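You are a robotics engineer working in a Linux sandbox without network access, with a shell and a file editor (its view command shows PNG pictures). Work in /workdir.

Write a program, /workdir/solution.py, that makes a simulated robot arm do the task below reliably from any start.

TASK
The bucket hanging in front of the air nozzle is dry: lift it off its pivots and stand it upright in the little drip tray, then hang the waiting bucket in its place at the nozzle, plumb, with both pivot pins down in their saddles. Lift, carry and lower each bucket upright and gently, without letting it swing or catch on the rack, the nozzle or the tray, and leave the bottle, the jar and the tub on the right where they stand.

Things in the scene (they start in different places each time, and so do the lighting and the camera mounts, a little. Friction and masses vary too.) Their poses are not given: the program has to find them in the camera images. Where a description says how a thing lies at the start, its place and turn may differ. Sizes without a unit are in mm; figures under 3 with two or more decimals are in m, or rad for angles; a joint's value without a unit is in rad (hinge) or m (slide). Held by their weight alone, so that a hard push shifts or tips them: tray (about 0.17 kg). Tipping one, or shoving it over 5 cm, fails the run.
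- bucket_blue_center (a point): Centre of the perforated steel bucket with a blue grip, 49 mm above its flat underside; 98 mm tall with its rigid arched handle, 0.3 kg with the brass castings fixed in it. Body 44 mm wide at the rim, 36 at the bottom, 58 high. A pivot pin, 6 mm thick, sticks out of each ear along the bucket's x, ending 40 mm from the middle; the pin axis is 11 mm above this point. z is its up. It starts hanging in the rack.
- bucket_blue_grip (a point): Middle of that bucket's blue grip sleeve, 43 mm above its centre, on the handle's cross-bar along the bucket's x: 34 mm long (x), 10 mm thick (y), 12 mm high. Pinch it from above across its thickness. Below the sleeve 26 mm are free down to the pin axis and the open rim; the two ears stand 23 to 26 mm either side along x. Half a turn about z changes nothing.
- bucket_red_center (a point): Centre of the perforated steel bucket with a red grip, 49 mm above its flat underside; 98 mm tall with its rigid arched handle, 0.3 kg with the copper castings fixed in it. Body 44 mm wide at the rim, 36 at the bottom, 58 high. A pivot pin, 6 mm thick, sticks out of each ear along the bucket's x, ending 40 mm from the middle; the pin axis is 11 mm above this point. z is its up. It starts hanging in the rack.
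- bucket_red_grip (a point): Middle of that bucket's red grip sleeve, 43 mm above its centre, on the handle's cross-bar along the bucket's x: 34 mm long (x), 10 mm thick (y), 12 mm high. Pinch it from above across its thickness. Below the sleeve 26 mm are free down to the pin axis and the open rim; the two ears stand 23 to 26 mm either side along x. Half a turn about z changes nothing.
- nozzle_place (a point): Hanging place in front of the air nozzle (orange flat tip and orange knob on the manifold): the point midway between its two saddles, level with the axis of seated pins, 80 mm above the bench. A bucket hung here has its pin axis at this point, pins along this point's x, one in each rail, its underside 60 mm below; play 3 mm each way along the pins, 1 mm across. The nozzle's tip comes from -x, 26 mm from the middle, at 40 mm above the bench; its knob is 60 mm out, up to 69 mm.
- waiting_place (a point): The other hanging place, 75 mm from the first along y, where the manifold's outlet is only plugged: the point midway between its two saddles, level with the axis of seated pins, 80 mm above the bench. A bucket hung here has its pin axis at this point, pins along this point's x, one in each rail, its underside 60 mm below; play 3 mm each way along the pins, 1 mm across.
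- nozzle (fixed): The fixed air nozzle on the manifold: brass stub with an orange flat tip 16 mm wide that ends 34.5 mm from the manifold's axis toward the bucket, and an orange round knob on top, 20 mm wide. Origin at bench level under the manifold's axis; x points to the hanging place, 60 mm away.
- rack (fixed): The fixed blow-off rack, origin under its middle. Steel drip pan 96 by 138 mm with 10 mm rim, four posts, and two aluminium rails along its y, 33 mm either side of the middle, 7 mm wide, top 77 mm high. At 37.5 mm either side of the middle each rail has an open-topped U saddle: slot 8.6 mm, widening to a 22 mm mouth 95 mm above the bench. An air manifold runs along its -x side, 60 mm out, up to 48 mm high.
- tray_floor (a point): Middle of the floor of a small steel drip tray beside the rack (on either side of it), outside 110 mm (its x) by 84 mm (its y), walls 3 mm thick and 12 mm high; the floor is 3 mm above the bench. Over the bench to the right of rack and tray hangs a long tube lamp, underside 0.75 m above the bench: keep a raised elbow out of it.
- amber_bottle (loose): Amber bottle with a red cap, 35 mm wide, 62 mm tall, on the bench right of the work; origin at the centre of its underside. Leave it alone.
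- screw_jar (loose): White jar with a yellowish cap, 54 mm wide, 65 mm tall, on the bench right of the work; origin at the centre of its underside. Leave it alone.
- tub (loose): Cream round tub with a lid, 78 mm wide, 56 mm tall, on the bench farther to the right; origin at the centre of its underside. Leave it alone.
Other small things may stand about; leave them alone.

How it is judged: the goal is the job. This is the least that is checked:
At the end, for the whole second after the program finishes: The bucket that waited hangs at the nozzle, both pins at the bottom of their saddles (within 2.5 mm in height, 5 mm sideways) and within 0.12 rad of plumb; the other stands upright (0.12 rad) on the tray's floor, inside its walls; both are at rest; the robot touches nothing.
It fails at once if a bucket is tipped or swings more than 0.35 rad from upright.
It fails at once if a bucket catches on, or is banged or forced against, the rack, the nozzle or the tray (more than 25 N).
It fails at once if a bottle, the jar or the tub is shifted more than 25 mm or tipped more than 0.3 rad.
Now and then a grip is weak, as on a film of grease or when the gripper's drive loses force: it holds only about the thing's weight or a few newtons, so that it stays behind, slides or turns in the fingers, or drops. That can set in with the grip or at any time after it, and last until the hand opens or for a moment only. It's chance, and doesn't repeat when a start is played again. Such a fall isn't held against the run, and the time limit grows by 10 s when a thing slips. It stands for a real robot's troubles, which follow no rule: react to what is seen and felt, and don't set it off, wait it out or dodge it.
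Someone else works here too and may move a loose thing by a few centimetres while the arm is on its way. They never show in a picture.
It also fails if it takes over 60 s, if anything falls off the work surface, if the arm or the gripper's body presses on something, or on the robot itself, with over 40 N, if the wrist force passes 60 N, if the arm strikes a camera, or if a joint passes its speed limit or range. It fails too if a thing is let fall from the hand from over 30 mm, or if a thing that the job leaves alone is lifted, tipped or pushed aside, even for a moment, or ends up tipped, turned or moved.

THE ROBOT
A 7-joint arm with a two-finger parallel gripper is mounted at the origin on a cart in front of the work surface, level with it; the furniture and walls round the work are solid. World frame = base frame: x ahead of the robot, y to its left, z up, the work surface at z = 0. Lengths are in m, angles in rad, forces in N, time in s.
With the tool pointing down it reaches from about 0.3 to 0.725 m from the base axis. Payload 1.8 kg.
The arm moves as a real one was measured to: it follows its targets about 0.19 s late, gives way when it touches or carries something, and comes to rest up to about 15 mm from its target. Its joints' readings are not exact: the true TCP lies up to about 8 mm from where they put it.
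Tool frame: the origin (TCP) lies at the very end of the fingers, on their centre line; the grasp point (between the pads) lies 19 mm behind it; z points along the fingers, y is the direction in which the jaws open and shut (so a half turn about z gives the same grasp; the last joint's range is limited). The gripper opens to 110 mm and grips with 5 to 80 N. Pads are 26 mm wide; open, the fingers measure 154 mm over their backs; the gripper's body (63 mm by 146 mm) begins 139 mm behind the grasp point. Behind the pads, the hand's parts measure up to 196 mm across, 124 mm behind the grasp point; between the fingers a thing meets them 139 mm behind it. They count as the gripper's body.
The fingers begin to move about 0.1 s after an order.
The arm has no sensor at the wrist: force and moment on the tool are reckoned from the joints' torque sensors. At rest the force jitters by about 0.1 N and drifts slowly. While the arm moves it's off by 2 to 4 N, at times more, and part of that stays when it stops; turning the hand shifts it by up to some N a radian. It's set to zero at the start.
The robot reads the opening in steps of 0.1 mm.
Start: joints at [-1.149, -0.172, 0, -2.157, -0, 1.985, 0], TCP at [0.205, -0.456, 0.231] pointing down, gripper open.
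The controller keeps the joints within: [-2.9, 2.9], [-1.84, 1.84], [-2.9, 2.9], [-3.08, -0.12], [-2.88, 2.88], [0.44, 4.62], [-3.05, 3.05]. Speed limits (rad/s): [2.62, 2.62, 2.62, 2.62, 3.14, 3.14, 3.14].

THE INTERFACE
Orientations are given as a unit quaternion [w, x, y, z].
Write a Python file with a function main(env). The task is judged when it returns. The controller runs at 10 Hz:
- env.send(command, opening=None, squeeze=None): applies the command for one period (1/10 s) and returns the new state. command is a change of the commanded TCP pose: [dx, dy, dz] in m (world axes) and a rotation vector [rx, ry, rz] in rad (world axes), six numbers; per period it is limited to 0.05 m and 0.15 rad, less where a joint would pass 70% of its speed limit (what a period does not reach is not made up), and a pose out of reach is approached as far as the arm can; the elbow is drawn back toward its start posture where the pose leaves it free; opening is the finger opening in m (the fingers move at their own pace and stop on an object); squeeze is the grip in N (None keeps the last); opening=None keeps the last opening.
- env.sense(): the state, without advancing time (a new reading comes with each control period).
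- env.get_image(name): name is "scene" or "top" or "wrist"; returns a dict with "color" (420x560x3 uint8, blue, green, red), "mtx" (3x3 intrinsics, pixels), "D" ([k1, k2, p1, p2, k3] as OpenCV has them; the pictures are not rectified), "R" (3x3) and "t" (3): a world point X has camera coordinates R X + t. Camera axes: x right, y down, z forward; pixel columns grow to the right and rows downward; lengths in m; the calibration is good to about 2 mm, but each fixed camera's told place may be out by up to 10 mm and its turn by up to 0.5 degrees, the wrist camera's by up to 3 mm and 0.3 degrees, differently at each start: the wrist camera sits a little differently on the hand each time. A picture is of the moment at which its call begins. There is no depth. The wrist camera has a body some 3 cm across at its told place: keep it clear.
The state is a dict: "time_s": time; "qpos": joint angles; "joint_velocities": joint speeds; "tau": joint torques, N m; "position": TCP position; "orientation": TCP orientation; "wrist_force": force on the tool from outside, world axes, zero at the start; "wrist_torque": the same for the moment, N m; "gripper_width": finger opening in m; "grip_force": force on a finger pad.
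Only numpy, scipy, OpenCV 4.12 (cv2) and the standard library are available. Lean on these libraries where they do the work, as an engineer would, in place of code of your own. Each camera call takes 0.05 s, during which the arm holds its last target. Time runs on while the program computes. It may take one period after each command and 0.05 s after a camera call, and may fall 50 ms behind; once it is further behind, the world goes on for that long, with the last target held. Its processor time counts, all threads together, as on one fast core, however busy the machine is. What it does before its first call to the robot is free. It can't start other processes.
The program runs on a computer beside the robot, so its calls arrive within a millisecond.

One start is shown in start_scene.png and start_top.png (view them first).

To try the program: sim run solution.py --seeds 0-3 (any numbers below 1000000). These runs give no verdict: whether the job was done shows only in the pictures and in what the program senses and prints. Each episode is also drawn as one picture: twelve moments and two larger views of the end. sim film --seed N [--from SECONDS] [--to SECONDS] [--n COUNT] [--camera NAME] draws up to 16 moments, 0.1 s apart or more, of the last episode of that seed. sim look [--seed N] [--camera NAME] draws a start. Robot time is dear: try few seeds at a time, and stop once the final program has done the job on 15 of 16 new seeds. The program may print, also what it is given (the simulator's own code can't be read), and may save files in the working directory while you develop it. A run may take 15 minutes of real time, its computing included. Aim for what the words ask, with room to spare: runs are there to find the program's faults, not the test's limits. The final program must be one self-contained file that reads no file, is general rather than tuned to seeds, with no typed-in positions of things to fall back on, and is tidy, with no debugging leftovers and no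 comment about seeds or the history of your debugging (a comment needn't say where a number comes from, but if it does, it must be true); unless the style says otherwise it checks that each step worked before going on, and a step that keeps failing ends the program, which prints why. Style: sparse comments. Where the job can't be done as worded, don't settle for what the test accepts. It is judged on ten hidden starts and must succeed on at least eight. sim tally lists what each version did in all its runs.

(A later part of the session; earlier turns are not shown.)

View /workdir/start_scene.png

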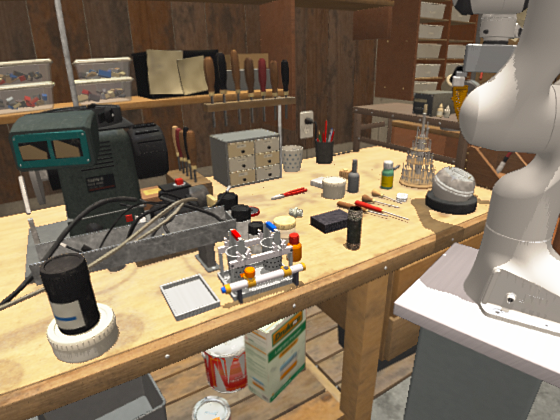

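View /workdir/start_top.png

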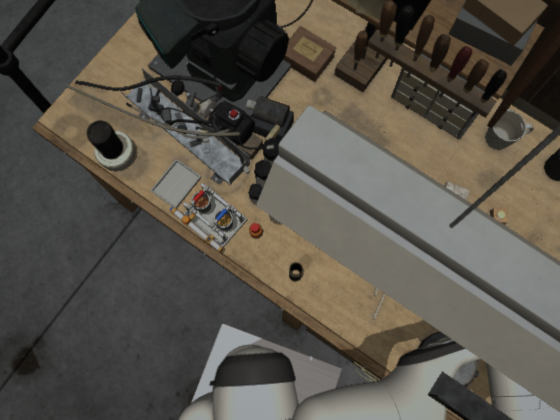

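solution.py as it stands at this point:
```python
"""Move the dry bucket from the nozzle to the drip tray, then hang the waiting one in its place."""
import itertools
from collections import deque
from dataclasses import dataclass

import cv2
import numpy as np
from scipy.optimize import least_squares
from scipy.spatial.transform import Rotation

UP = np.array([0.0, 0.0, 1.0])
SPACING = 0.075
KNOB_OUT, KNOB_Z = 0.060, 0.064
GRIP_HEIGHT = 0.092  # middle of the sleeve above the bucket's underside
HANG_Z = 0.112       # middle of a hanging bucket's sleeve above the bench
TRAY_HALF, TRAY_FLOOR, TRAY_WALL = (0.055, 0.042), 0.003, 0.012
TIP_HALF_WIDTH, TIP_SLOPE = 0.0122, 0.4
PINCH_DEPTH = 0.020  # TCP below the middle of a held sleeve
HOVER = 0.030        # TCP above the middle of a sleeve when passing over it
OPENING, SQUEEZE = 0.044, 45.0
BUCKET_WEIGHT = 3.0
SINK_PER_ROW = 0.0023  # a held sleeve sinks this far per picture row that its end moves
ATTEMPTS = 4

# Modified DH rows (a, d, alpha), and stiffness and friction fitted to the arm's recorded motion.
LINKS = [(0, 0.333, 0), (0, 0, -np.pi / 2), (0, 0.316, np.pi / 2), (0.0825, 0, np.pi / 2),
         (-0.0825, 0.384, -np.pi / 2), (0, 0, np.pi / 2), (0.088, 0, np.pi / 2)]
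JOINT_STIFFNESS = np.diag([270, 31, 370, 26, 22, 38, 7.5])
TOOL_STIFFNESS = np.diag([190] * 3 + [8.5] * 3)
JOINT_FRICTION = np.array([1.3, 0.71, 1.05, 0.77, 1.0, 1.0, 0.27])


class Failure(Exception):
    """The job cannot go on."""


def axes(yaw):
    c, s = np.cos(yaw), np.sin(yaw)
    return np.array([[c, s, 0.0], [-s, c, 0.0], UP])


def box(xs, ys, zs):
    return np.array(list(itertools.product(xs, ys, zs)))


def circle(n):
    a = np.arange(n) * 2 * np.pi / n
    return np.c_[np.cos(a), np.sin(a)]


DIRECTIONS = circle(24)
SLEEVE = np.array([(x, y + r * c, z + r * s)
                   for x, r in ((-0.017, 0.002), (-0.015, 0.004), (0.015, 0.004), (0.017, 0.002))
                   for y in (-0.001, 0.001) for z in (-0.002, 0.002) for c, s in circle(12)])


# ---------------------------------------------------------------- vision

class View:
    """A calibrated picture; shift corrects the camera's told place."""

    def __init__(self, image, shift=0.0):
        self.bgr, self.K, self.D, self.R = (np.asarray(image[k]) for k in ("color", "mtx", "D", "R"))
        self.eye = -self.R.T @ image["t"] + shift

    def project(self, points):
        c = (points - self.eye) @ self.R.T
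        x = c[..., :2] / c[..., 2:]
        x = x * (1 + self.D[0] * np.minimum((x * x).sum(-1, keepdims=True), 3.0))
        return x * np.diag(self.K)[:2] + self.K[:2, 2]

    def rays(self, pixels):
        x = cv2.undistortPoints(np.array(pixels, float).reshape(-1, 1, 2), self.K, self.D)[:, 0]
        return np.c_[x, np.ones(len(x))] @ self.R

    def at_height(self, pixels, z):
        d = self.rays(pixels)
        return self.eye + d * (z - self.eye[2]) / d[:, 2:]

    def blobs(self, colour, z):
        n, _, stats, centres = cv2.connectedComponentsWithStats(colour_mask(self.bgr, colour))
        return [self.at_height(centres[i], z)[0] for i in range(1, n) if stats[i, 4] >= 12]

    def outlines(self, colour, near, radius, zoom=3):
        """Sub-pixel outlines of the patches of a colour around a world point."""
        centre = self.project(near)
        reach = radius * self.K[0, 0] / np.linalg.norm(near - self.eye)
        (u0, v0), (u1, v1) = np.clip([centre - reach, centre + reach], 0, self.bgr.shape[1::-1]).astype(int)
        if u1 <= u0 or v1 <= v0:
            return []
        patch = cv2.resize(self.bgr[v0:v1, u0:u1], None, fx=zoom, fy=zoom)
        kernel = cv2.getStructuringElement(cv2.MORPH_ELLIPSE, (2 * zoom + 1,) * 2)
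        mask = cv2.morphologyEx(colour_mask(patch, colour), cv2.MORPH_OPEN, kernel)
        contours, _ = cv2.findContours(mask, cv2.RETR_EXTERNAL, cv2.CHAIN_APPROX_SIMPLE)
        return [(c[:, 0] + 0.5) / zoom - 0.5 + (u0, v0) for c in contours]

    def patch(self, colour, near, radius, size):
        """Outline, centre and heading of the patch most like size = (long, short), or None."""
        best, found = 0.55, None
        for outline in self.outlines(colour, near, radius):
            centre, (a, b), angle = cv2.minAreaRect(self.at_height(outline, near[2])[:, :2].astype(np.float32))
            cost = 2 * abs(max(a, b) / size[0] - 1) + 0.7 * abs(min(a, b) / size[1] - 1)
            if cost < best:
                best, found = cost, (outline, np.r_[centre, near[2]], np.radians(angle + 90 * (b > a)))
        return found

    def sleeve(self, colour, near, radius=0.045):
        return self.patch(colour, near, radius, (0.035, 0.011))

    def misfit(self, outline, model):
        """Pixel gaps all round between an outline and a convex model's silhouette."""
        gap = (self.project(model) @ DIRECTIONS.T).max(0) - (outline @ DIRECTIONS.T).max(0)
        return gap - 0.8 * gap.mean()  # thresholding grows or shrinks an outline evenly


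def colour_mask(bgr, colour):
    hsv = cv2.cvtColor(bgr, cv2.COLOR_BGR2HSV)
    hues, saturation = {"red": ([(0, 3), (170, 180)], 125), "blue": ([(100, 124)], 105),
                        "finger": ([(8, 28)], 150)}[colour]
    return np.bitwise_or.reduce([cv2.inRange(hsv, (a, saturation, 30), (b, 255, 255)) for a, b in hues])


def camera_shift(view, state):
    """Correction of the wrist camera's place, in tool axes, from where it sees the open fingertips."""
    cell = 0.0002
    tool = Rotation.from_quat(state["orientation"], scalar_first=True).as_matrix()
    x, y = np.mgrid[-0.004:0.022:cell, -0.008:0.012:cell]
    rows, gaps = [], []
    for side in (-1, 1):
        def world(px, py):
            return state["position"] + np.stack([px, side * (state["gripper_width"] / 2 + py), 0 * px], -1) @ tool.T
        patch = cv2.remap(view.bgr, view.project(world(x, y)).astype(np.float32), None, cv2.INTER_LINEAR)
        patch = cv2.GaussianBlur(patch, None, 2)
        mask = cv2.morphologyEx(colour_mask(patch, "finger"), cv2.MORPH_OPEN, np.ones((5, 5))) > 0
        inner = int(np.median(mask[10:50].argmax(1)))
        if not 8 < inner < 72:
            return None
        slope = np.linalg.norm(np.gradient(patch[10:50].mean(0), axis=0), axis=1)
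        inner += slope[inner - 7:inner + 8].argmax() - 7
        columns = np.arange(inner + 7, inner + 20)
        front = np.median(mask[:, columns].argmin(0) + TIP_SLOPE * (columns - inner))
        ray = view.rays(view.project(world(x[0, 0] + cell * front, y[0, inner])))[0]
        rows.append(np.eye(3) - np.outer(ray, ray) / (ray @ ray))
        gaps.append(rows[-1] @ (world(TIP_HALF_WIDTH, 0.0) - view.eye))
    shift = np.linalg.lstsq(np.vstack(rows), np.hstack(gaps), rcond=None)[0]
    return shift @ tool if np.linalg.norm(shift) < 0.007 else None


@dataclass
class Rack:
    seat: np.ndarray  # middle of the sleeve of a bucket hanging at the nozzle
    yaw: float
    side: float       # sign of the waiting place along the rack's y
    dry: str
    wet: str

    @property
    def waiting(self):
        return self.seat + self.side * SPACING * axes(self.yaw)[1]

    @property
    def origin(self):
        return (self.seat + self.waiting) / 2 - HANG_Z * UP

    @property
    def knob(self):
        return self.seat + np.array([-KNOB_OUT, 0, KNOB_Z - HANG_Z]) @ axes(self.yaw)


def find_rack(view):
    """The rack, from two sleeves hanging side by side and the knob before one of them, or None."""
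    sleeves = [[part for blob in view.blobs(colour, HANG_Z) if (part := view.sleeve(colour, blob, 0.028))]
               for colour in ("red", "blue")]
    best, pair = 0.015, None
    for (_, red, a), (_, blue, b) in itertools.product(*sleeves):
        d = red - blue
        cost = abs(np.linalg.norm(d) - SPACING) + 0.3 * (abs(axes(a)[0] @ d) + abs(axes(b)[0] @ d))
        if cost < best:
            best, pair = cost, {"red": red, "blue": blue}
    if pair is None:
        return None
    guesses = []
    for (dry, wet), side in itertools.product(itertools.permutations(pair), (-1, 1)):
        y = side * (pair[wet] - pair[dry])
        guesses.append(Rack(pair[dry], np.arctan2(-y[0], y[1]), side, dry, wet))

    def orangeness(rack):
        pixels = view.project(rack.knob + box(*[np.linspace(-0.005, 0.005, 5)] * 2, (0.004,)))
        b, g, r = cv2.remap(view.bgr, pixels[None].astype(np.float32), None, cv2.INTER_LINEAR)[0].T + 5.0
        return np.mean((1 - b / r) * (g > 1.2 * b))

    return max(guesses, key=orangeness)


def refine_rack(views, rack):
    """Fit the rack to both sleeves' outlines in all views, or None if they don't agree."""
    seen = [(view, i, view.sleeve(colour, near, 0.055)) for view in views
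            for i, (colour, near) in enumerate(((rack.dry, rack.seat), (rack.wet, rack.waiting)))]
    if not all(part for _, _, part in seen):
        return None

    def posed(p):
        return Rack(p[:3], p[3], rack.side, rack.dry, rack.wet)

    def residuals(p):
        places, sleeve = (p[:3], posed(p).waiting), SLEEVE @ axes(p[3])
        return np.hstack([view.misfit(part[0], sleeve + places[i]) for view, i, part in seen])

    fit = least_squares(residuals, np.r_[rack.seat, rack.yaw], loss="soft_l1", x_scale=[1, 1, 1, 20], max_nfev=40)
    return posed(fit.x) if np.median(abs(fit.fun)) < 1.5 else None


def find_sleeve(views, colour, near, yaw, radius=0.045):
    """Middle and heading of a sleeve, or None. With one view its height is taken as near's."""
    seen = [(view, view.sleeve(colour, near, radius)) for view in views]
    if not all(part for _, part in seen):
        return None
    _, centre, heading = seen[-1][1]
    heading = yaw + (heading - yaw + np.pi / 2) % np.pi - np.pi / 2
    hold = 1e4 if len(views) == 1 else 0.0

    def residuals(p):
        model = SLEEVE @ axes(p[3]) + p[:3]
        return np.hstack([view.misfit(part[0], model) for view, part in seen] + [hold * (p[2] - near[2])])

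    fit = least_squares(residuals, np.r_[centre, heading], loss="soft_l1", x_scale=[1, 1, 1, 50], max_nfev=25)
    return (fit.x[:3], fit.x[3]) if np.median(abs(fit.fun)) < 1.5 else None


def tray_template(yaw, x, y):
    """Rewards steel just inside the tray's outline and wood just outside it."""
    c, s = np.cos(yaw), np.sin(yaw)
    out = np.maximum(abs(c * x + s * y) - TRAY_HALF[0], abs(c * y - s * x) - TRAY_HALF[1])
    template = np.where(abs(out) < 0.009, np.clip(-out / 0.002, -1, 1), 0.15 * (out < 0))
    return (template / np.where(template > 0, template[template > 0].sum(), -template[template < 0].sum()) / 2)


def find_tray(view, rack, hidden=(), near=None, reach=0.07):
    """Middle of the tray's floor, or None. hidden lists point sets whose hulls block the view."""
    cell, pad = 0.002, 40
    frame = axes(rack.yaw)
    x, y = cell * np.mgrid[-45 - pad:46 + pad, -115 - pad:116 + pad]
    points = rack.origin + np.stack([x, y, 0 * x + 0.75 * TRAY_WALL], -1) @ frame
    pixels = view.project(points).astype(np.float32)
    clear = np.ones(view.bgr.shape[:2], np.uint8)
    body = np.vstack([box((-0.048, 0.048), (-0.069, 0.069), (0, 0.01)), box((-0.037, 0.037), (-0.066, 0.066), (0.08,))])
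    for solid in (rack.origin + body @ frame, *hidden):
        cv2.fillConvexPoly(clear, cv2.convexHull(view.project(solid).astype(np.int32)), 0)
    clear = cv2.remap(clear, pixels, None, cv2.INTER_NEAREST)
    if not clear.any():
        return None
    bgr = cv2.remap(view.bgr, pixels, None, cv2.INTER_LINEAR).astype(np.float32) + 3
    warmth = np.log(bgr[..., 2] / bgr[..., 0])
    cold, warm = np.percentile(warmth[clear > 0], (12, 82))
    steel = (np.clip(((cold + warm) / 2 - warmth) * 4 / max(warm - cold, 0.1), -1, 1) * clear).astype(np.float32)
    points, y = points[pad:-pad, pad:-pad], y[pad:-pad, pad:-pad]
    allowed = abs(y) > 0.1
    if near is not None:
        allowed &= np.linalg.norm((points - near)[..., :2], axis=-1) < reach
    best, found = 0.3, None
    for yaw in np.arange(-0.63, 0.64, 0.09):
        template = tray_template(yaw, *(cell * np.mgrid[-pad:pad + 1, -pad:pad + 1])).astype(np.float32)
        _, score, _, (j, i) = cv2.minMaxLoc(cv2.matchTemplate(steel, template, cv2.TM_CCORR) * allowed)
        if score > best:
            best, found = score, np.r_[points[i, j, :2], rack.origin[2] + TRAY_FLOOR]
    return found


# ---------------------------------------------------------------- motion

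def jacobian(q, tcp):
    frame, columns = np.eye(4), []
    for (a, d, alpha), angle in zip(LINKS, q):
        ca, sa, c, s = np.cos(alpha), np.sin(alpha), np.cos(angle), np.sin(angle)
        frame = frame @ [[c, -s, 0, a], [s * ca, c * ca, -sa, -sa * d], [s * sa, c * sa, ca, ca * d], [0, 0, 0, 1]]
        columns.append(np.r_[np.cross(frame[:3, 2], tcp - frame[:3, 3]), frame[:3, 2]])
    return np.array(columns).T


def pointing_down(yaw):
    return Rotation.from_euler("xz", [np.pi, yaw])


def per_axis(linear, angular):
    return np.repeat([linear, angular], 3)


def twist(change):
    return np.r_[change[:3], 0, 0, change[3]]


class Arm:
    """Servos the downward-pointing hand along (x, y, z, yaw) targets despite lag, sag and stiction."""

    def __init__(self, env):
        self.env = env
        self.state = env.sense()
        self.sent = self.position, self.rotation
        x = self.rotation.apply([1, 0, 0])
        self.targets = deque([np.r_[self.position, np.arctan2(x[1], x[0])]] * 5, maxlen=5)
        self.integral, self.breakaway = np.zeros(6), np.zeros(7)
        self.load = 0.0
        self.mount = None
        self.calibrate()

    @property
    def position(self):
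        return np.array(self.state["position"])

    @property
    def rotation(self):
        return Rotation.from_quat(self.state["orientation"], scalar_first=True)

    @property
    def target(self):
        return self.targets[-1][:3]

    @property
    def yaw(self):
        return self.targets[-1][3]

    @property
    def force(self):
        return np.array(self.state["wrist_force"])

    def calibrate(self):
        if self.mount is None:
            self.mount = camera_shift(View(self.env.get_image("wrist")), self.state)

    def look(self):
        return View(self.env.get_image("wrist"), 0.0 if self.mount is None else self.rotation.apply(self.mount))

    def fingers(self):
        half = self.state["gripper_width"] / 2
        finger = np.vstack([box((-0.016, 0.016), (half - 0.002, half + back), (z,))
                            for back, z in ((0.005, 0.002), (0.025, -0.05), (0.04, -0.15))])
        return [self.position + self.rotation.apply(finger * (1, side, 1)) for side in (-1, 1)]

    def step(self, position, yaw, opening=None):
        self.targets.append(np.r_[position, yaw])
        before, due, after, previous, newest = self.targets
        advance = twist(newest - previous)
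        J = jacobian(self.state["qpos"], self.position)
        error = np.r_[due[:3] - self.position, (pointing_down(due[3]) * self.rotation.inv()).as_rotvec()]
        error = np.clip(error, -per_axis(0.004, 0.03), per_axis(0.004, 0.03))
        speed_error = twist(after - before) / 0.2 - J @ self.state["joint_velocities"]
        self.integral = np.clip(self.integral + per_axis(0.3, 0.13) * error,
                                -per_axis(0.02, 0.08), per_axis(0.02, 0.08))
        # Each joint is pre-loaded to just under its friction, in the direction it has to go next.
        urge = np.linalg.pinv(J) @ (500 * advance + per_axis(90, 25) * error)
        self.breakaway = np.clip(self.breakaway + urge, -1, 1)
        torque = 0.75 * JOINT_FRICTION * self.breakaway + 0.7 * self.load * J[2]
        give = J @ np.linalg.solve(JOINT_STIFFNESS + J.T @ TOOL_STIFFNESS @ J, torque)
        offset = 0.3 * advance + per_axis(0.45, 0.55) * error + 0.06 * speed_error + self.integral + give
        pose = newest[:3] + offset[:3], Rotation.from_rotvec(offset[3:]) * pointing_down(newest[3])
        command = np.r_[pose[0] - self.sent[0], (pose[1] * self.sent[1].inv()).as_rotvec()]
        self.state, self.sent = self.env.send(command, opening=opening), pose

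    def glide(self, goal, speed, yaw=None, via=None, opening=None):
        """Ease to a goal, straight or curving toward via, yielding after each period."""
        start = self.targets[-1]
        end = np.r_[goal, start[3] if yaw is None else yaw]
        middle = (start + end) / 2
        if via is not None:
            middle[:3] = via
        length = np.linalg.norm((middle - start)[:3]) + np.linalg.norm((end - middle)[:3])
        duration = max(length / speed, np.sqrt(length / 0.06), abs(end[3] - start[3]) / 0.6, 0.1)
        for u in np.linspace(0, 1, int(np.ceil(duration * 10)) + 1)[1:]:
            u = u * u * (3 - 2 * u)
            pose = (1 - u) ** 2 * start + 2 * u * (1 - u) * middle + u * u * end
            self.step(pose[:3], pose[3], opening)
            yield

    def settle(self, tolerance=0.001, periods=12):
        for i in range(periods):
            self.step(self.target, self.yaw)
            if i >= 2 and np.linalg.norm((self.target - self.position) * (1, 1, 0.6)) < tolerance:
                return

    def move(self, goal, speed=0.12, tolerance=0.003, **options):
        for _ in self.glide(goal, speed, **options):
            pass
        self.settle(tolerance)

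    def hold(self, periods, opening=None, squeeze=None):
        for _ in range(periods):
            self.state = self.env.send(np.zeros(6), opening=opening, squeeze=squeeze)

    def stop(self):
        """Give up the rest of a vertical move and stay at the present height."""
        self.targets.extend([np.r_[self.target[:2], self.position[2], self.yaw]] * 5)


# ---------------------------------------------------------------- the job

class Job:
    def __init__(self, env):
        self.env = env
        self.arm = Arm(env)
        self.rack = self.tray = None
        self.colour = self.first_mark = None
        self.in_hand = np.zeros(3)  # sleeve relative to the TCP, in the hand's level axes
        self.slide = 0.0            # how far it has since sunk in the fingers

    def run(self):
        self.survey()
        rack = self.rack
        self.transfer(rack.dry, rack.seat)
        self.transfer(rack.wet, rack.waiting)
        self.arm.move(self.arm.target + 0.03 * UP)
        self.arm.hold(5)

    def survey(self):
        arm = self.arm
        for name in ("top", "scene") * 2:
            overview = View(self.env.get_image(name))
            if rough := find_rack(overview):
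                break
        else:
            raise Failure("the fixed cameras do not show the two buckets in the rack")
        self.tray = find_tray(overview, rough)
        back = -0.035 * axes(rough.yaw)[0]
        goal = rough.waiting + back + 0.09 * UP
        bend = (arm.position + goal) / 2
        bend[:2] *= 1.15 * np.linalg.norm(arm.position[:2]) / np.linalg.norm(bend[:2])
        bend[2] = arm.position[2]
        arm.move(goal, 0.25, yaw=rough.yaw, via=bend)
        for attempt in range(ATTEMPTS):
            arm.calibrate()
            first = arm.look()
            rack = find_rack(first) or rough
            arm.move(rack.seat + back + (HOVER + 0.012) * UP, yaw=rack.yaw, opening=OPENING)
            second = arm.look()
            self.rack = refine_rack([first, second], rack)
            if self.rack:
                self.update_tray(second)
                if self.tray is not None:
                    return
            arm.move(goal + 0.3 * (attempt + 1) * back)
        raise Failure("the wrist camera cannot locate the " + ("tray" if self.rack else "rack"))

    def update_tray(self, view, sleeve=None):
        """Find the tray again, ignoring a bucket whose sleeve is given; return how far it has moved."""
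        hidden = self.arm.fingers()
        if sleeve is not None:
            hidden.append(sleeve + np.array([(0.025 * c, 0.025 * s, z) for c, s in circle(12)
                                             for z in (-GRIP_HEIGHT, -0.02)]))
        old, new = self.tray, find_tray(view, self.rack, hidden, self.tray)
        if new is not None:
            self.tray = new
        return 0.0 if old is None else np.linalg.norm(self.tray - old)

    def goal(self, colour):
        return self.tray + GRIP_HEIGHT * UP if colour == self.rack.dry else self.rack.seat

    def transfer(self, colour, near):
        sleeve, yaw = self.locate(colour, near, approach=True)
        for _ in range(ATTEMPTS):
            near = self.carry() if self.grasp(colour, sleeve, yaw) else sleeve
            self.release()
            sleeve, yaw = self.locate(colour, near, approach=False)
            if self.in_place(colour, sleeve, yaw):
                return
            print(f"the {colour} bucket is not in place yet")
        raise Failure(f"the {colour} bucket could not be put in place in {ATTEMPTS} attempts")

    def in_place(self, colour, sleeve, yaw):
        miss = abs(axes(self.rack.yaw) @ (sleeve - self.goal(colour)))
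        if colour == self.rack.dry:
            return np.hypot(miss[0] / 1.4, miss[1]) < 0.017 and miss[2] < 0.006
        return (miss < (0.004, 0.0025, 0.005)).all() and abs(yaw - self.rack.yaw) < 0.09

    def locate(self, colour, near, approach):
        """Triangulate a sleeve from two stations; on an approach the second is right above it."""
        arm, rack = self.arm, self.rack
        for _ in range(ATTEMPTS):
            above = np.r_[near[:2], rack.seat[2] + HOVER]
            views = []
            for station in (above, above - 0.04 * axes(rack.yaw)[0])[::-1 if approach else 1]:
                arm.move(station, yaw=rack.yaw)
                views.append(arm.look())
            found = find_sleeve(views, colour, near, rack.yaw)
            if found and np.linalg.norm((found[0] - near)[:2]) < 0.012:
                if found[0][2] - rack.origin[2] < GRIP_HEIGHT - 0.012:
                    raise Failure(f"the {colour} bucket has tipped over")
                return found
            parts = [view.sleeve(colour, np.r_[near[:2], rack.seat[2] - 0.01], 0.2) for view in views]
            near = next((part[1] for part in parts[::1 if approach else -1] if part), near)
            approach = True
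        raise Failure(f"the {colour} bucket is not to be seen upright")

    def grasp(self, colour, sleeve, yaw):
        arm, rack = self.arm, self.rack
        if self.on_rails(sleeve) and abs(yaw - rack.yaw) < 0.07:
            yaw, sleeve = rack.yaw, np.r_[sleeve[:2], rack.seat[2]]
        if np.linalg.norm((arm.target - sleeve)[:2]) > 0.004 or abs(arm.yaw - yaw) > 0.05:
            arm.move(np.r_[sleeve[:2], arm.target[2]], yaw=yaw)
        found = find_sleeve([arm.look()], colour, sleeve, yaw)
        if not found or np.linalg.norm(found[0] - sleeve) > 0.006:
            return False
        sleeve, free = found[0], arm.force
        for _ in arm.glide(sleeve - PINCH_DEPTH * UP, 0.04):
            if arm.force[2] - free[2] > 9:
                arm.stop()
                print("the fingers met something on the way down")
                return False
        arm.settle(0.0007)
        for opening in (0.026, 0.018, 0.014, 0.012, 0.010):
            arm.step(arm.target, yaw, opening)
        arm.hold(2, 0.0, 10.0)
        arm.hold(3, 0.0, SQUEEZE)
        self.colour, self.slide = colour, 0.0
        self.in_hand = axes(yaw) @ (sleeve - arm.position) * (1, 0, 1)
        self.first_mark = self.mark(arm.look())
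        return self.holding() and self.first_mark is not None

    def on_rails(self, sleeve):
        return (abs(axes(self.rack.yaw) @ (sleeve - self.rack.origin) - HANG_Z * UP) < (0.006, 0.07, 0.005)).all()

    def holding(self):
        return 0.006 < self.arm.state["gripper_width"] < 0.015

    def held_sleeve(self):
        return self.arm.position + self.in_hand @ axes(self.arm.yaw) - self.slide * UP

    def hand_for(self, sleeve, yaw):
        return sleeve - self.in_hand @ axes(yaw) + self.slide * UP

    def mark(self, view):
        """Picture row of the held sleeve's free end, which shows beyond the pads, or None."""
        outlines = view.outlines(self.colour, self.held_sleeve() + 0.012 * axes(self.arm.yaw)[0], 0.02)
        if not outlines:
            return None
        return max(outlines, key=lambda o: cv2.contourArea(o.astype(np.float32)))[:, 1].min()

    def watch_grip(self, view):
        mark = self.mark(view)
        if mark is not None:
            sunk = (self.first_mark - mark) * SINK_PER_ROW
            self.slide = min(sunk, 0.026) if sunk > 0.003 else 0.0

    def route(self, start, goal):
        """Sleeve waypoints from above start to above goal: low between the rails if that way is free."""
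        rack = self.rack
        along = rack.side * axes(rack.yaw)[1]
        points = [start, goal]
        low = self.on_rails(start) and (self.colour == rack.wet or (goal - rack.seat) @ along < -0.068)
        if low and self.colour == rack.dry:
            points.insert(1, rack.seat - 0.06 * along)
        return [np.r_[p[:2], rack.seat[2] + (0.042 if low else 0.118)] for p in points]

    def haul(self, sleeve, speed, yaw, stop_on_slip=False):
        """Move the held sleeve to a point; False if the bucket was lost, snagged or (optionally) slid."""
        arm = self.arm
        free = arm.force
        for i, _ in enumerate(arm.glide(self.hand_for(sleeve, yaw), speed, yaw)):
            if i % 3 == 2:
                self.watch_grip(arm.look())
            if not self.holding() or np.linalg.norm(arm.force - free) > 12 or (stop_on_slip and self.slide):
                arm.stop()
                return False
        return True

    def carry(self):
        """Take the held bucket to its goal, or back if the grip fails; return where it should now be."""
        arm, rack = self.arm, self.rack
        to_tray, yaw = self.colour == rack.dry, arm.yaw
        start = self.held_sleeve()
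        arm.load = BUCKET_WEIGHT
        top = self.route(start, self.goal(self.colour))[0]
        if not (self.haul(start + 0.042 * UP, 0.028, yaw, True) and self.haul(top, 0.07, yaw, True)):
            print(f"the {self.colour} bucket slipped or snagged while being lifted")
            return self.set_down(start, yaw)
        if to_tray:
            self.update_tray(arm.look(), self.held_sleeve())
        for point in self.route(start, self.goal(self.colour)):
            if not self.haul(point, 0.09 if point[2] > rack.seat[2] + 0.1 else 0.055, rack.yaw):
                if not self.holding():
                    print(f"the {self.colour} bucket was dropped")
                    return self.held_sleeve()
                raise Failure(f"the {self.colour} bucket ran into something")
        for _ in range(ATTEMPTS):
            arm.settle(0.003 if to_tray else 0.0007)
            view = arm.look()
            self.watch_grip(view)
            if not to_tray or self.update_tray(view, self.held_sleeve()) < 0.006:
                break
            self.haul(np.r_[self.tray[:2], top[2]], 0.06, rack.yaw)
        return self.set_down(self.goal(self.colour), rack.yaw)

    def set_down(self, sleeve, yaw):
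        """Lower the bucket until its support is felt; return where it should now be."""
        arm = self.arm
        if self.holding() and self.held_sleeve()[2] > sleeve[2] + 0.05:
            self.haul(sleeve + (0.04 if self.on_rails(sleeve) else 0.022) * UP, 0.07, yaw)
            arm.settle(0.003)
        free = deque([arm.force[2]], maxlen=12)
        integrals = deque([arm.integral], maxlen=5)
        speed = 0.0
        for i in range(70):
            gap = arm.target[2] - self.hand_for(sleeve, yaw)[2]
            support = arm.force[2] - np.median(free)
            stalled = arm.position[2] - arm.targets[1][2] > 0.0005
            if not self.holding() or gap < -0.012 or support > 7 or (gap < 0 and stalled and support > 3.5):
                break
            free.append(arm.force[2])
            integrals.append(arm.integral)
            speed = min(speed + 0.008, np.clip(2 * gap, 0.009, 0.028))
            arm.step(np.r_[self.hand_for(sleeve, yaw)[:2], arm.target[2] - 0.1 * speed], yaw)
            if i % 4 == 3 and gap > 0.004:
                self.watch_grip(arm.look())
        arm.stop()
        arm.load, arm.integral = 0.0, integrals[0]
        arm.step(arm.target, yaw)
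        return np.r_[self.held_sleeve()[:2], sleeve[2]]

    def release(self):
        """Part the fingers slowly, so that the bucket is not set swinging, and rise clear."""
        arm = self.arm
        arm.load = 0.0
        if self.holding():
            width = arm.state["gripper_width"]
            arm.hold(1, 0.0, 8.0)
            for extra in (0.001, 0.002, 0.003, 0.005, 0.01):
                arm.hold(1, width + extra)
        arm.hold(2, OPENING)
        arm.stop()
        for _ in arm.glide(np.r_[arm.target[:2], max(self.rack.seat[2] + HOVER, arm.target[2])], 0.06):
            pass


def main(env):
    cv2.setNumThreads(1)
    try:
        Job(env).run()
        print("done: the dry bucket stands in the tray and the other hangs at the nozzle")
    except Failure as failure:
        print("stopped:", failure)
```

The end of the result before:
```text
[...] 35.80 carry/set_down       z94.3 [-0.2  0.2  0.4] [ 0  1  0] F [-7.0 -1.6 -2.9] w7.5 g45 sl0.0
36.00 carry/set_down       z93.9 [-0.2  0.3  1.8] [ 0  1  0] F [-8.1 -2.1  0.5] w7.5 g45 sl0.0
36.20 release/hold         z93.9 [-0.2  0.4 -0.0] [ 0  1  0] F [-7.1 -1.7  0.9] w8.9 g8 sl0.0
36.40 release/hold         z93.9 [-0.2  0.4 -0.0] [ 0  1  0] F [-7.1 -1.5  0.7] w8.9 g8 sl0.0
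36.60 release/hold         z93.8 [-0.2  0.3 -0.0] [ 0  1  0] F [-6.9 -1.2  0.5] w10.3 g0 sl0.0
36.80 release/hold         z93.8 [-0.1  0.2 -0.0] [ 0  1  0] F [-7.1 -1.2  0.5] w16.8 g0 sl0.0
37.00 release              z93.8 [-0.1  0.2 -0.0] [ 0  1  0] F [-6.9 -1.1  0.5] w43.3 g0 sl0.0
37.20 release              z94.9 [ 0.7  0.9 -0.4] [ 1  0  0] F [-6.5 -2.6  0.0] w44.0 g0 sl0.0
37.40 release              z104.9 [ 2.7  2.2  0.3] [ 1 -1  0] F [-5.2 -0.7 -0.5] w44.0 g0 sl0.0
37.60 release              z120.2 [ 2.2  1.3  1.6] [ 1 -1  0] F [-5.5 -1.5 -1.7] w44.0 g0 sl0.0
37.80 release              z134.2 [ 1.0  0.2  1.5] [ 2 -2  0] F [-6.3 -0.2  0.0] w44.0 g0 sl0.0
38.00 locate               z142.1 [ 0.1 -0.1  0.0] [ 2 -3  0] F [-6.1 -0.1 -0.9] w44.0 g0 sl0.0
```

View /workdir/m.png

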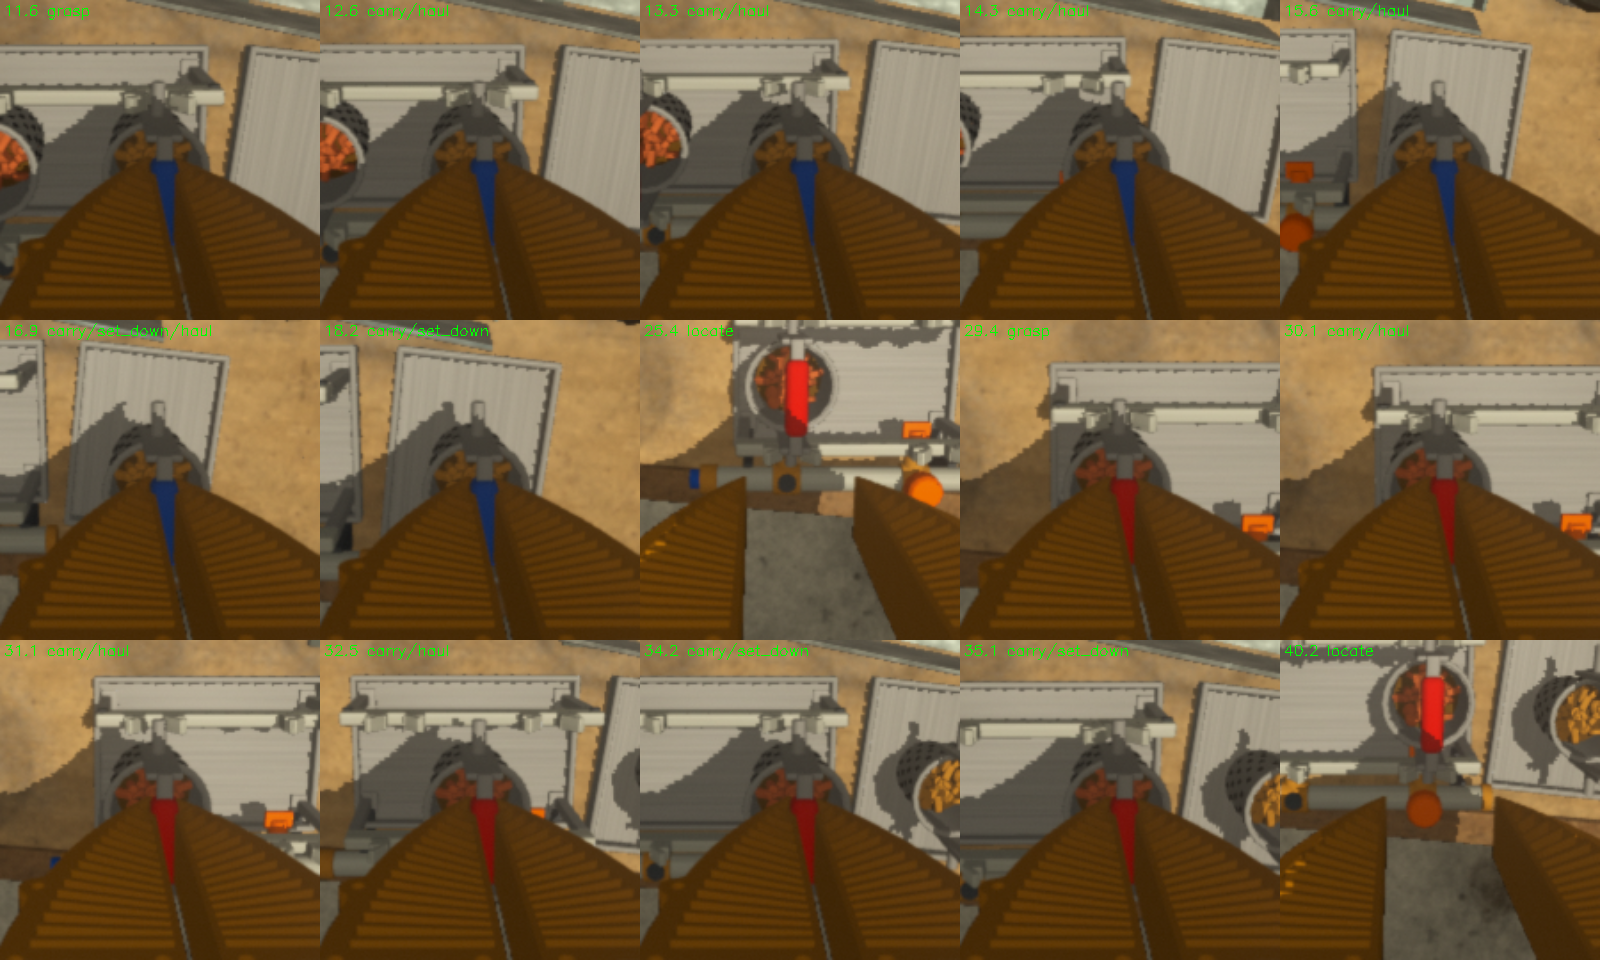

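```bash
cd /workdir; python3 - <<'E'
s=open('solution.py').read()
def rep(a,b):
    global s
    assert a in s,a; s=s.replace(a,b)
rep('''    def transfer(self, colour, near):
        sleeve, yaw = self.locate(colour, near, approach=True)
''','''    def transfer(self, colour, sleeve):
        yaw = self.rack.yaw
''')
rep("self.locate(colour, near, approach=False)","self.locate(colour, near)")
rep('''near, approach):
        """Triangulate a sleeve from two stations; on an approach the second is right above it."""''','''near):
        """Triangulate a sleeve from two stations, searching farther afield if it is not near."""''')
rep("[::-1 if approach else 1]","");rep("parts[::1 if approach else -1]","reversed(parts)");rep("            approach = True\n","")
rep("0.006 < self.arm","0.003 < self.arm")
rep('''        if not (self.haul(start + 0.042 * UP, 0.028, yaw, True) and self.haul(top, 0.07, yaw, True)):''',
'''        stages = ((start + 0.003 * UP, 0.006), (start + 0.042 * UP, 0.03), (top, 0.07))
        if not all(self.haul(point, speed, yaw, stop_on_slip=True) for point, speed in stages):''')
open('solution.py','w').write(s)
E
sh go 2-7 | grep -v drawn
```

```text
seed 2: ran (56.0 s)
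  peaks (forces smoothed over 0.04 s; joint_speed as a share of its limit): {'wrist_N': 4.17, 'joint_speed': 0.17}; upsets: ['tray was moved 19 mm at 17.8 s']
  printed:
    6.5 update_tray 0.009060045489825058
    6.5 survey None Rack(seat=array([0.3957, 0.2458, 0.1155]), yaw=np.float64(-0.3480485394869271), side=1, dry='blue', wet='red') [0.4503 0.4254 0.0065] [ 0.0013 -0.0008 -0.0004]
    10.4 grasp True [-0.0587 -0.     19.714 ] 0.007614000000000001
    21.3 set_down  miss [0.7 0.2 2.7] slide 0.0
    24.9 in_place True [-0.  -2.1 -0.5] -0.016
    29.6 grasp True [-0.0132 -0.     19.6877] 0.0057810000000000005
    the red bucket slipped or snagged while being lifted
    34.2 set_down  miss [-0.1  0.5 -0.6] slide 0.005366666666666623
    37.6 in_place False [-0.7 75.5 -0.8] -0.004
    the red bucket is not in place yet
    41.7 grasp True [-0.0478 -0.     19.9588] 0.0057810000000000005
    49.6 set_down  miss [ 0.3  0.5 -0.4] slide 0.0
    53.0 in_place True [-0.2 -1.  -1.4] -0.007
    done: the dry bucket stands in the tray and the other hangs at the nozzle
    tag 61759
seed 3: ran (43.85 s)
  peaks (forces smoothed over 0.04 s; joint_speed as a share of its limit): {'wrist_N': 3.98, 'joint_speed': 0.17}; upsets: ['tray was moved 25 mm at 2.8 s']
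  printed:
    6.5 update_tray 0.025711549433960233
    6.5 survey None Rack(seat=array([0.4453, 0.4438, 0.1138]), yaw=np.float64(-0.24743700267535523), side=-1, dry='blue', wet='red') [0.3868 0.2859 0.0048] [-0.0009 -0.0002  0.0008]
    10.9 grasp True [ 0.1221 -0.     20.0392] 0.0074730000000000005
    21.7 set_down  miss [ 0.4  0.4 -0.5] slide 0.0
    25.4 in_place True [ 0.4 -0.2  0. ] -0.005
    29.9 grasp True [-0.1686 -0.     19.8352] 0.0074730000000000005
    37.5 set_down  miss [-0.1  0.1  0.3] slide 0.0
    40.9 in_place True [-0.   0.   0.6] -0.005
    done: the dry bucket stands in the tray and the other hangs at the nozzle
    tag 23766
seed 4: ran (43.8 s)
  peaks (forces smoothed over 0.04 s; joint_speed as a share of its limit): {'wrist_N': 3.26, 'joint_speed': 0.17}
  printed:
    6.3 update_tray 0.012484236967413428
    6.3 survey None Rack(seat=array([0.4043, 0.2294, 0.117 ]), yaw=np.float64(-0.34661945945442285), side=1, dry='red', wet='blue') [0.4482 0.398  0.008 ] [-0.001  -0.0003 -0.0032]
    10.3 grasp True [ 0.095  -0.     19.7657] 0.0074730000000000005
    21.2 set_down  miss [0.8 0.2 0.7] slide 0.0
    25.0 in_place True [ 0.3 -0.3 -2. ] -0.006
    29.6 grasp True [ 0.2008 -0.     19.7949] 0.0074730000000000005
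    37.4 set_down  miss [-0.   0.2 -0.3] slide 0.0
    40.9 in_place True [-0.6 -0.  -2.3] -0.005
    done: the dry bucket stands in the tray and the other hangs at the nozzle
    tag 89781
seed 5: ran (43.55 s)
  peaks (forces smoothed over 0.04 s; joint_speed as a share of its limit): {'wrist_N': 3.92, 'joint_speed': 0.17}
  printed:
    6.5 update_tray 0.006340385937578538
    6.5 survey None Rack(seat=array([0.4498, 0.4462, 0.1147]), yaw=np.float64(-0.30888447262301566), side=-1, dry='red', wet='blue') [0.4142 0.2817 0.0057] [-0.0028 -0.0011 -0.002 ]
    10.8 grasp True [ 0.0542 -0.     20.0681] 0.0074730000000000005
    21.7 set_down  miss [ 0.3  0.4 -0.5] slide 0.0
    25.4 in_place True [ 0.3 -0.1  0.2] -0.012
    29.6 grasp True [-0.1452 -0.     19.8859] 0.0074730000000000005
    37.1 set_down  miss [-0.   0.1  0.3] slide 0.0
    40.6 in_place True [0.1 0.  0.7] -0.007
    done: the dry bucket stands in the tray and the other hangs at the nozzle
    tag 657
seed 6: ran (43.55 s)
  peaks (forces smoothed over 0.04 s; joint_speed as a share of its limit): {'wrist_N': 4.23, 'joint_speed': 0.17}
  printed:
    6.3 update_tray 0.007832699479464512
    6.3 survey None Rack(seat=array([0.4145, 0.2885, 0.1161]), yaw=np.float64(-0.2869469288954622), side=1, dry='blue', wet='red') [0.4689 0.4659 0.0071] [-0.0005 -0.0011  0.0016]
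    10.3 grasp True [-0.0895 -0.     19.7792] 0.0074730000000000005
    21.4 set_down  miss [0.5 0.4 0.9] slide 0.0
    24.9 in_place True [ 0.2  0.1 -0.9] -0.007
    29.4 grasp True [ 0.0531 -0.     19.6976] 0.0074730000000000005
    37.1 set_down  miss [ 0.3 -0.  -0.4] slide 0.0
    40.6 in_place True [-0.3 -0.2 -2. ] -0.009
    done: the dry bucket stands in the tray and the other hangs at the nozzle
    tag 4434
seed 7: ran (44.7 s)
  peaks (forces smoothed over 0.04 s; joint_speed as a share of its limit): {'wrist_N': 4.7, 'joint_speed': 0.17}
  printed:
    6.3 update_tray 0.006483010716659181
    6.3 survey None Rack(seat=array([0.4335, 0.3814, 0.113 ]), yaw=np.float64(-0.31630827627674635), side=-1, dry='blue', wet='red') [0.3916 0.2084 0.004 ] [-0.0004  0.0005  0.0005]
    11.3 grasp True [ 0.6165 -0.     20.1095] 0.007896
    22.4 set_down  miss [0.8 0.8 1.5] slide 0.0
    26.0 in_place True [ 0.  -1.7  1.6] -0.012
    30.4 grasp True [-0.0899 -0.     19.9096] 0.0057810000000000005
    38.2 set_down  miss [0.  0.7 0. ] slide 0.0
    41.8 in_place True [0.3 0.1 1.5] -0.01
    done: the dry bucket stands in the tray and the other hangs at the nozzle
    tag 74501
6 run
```

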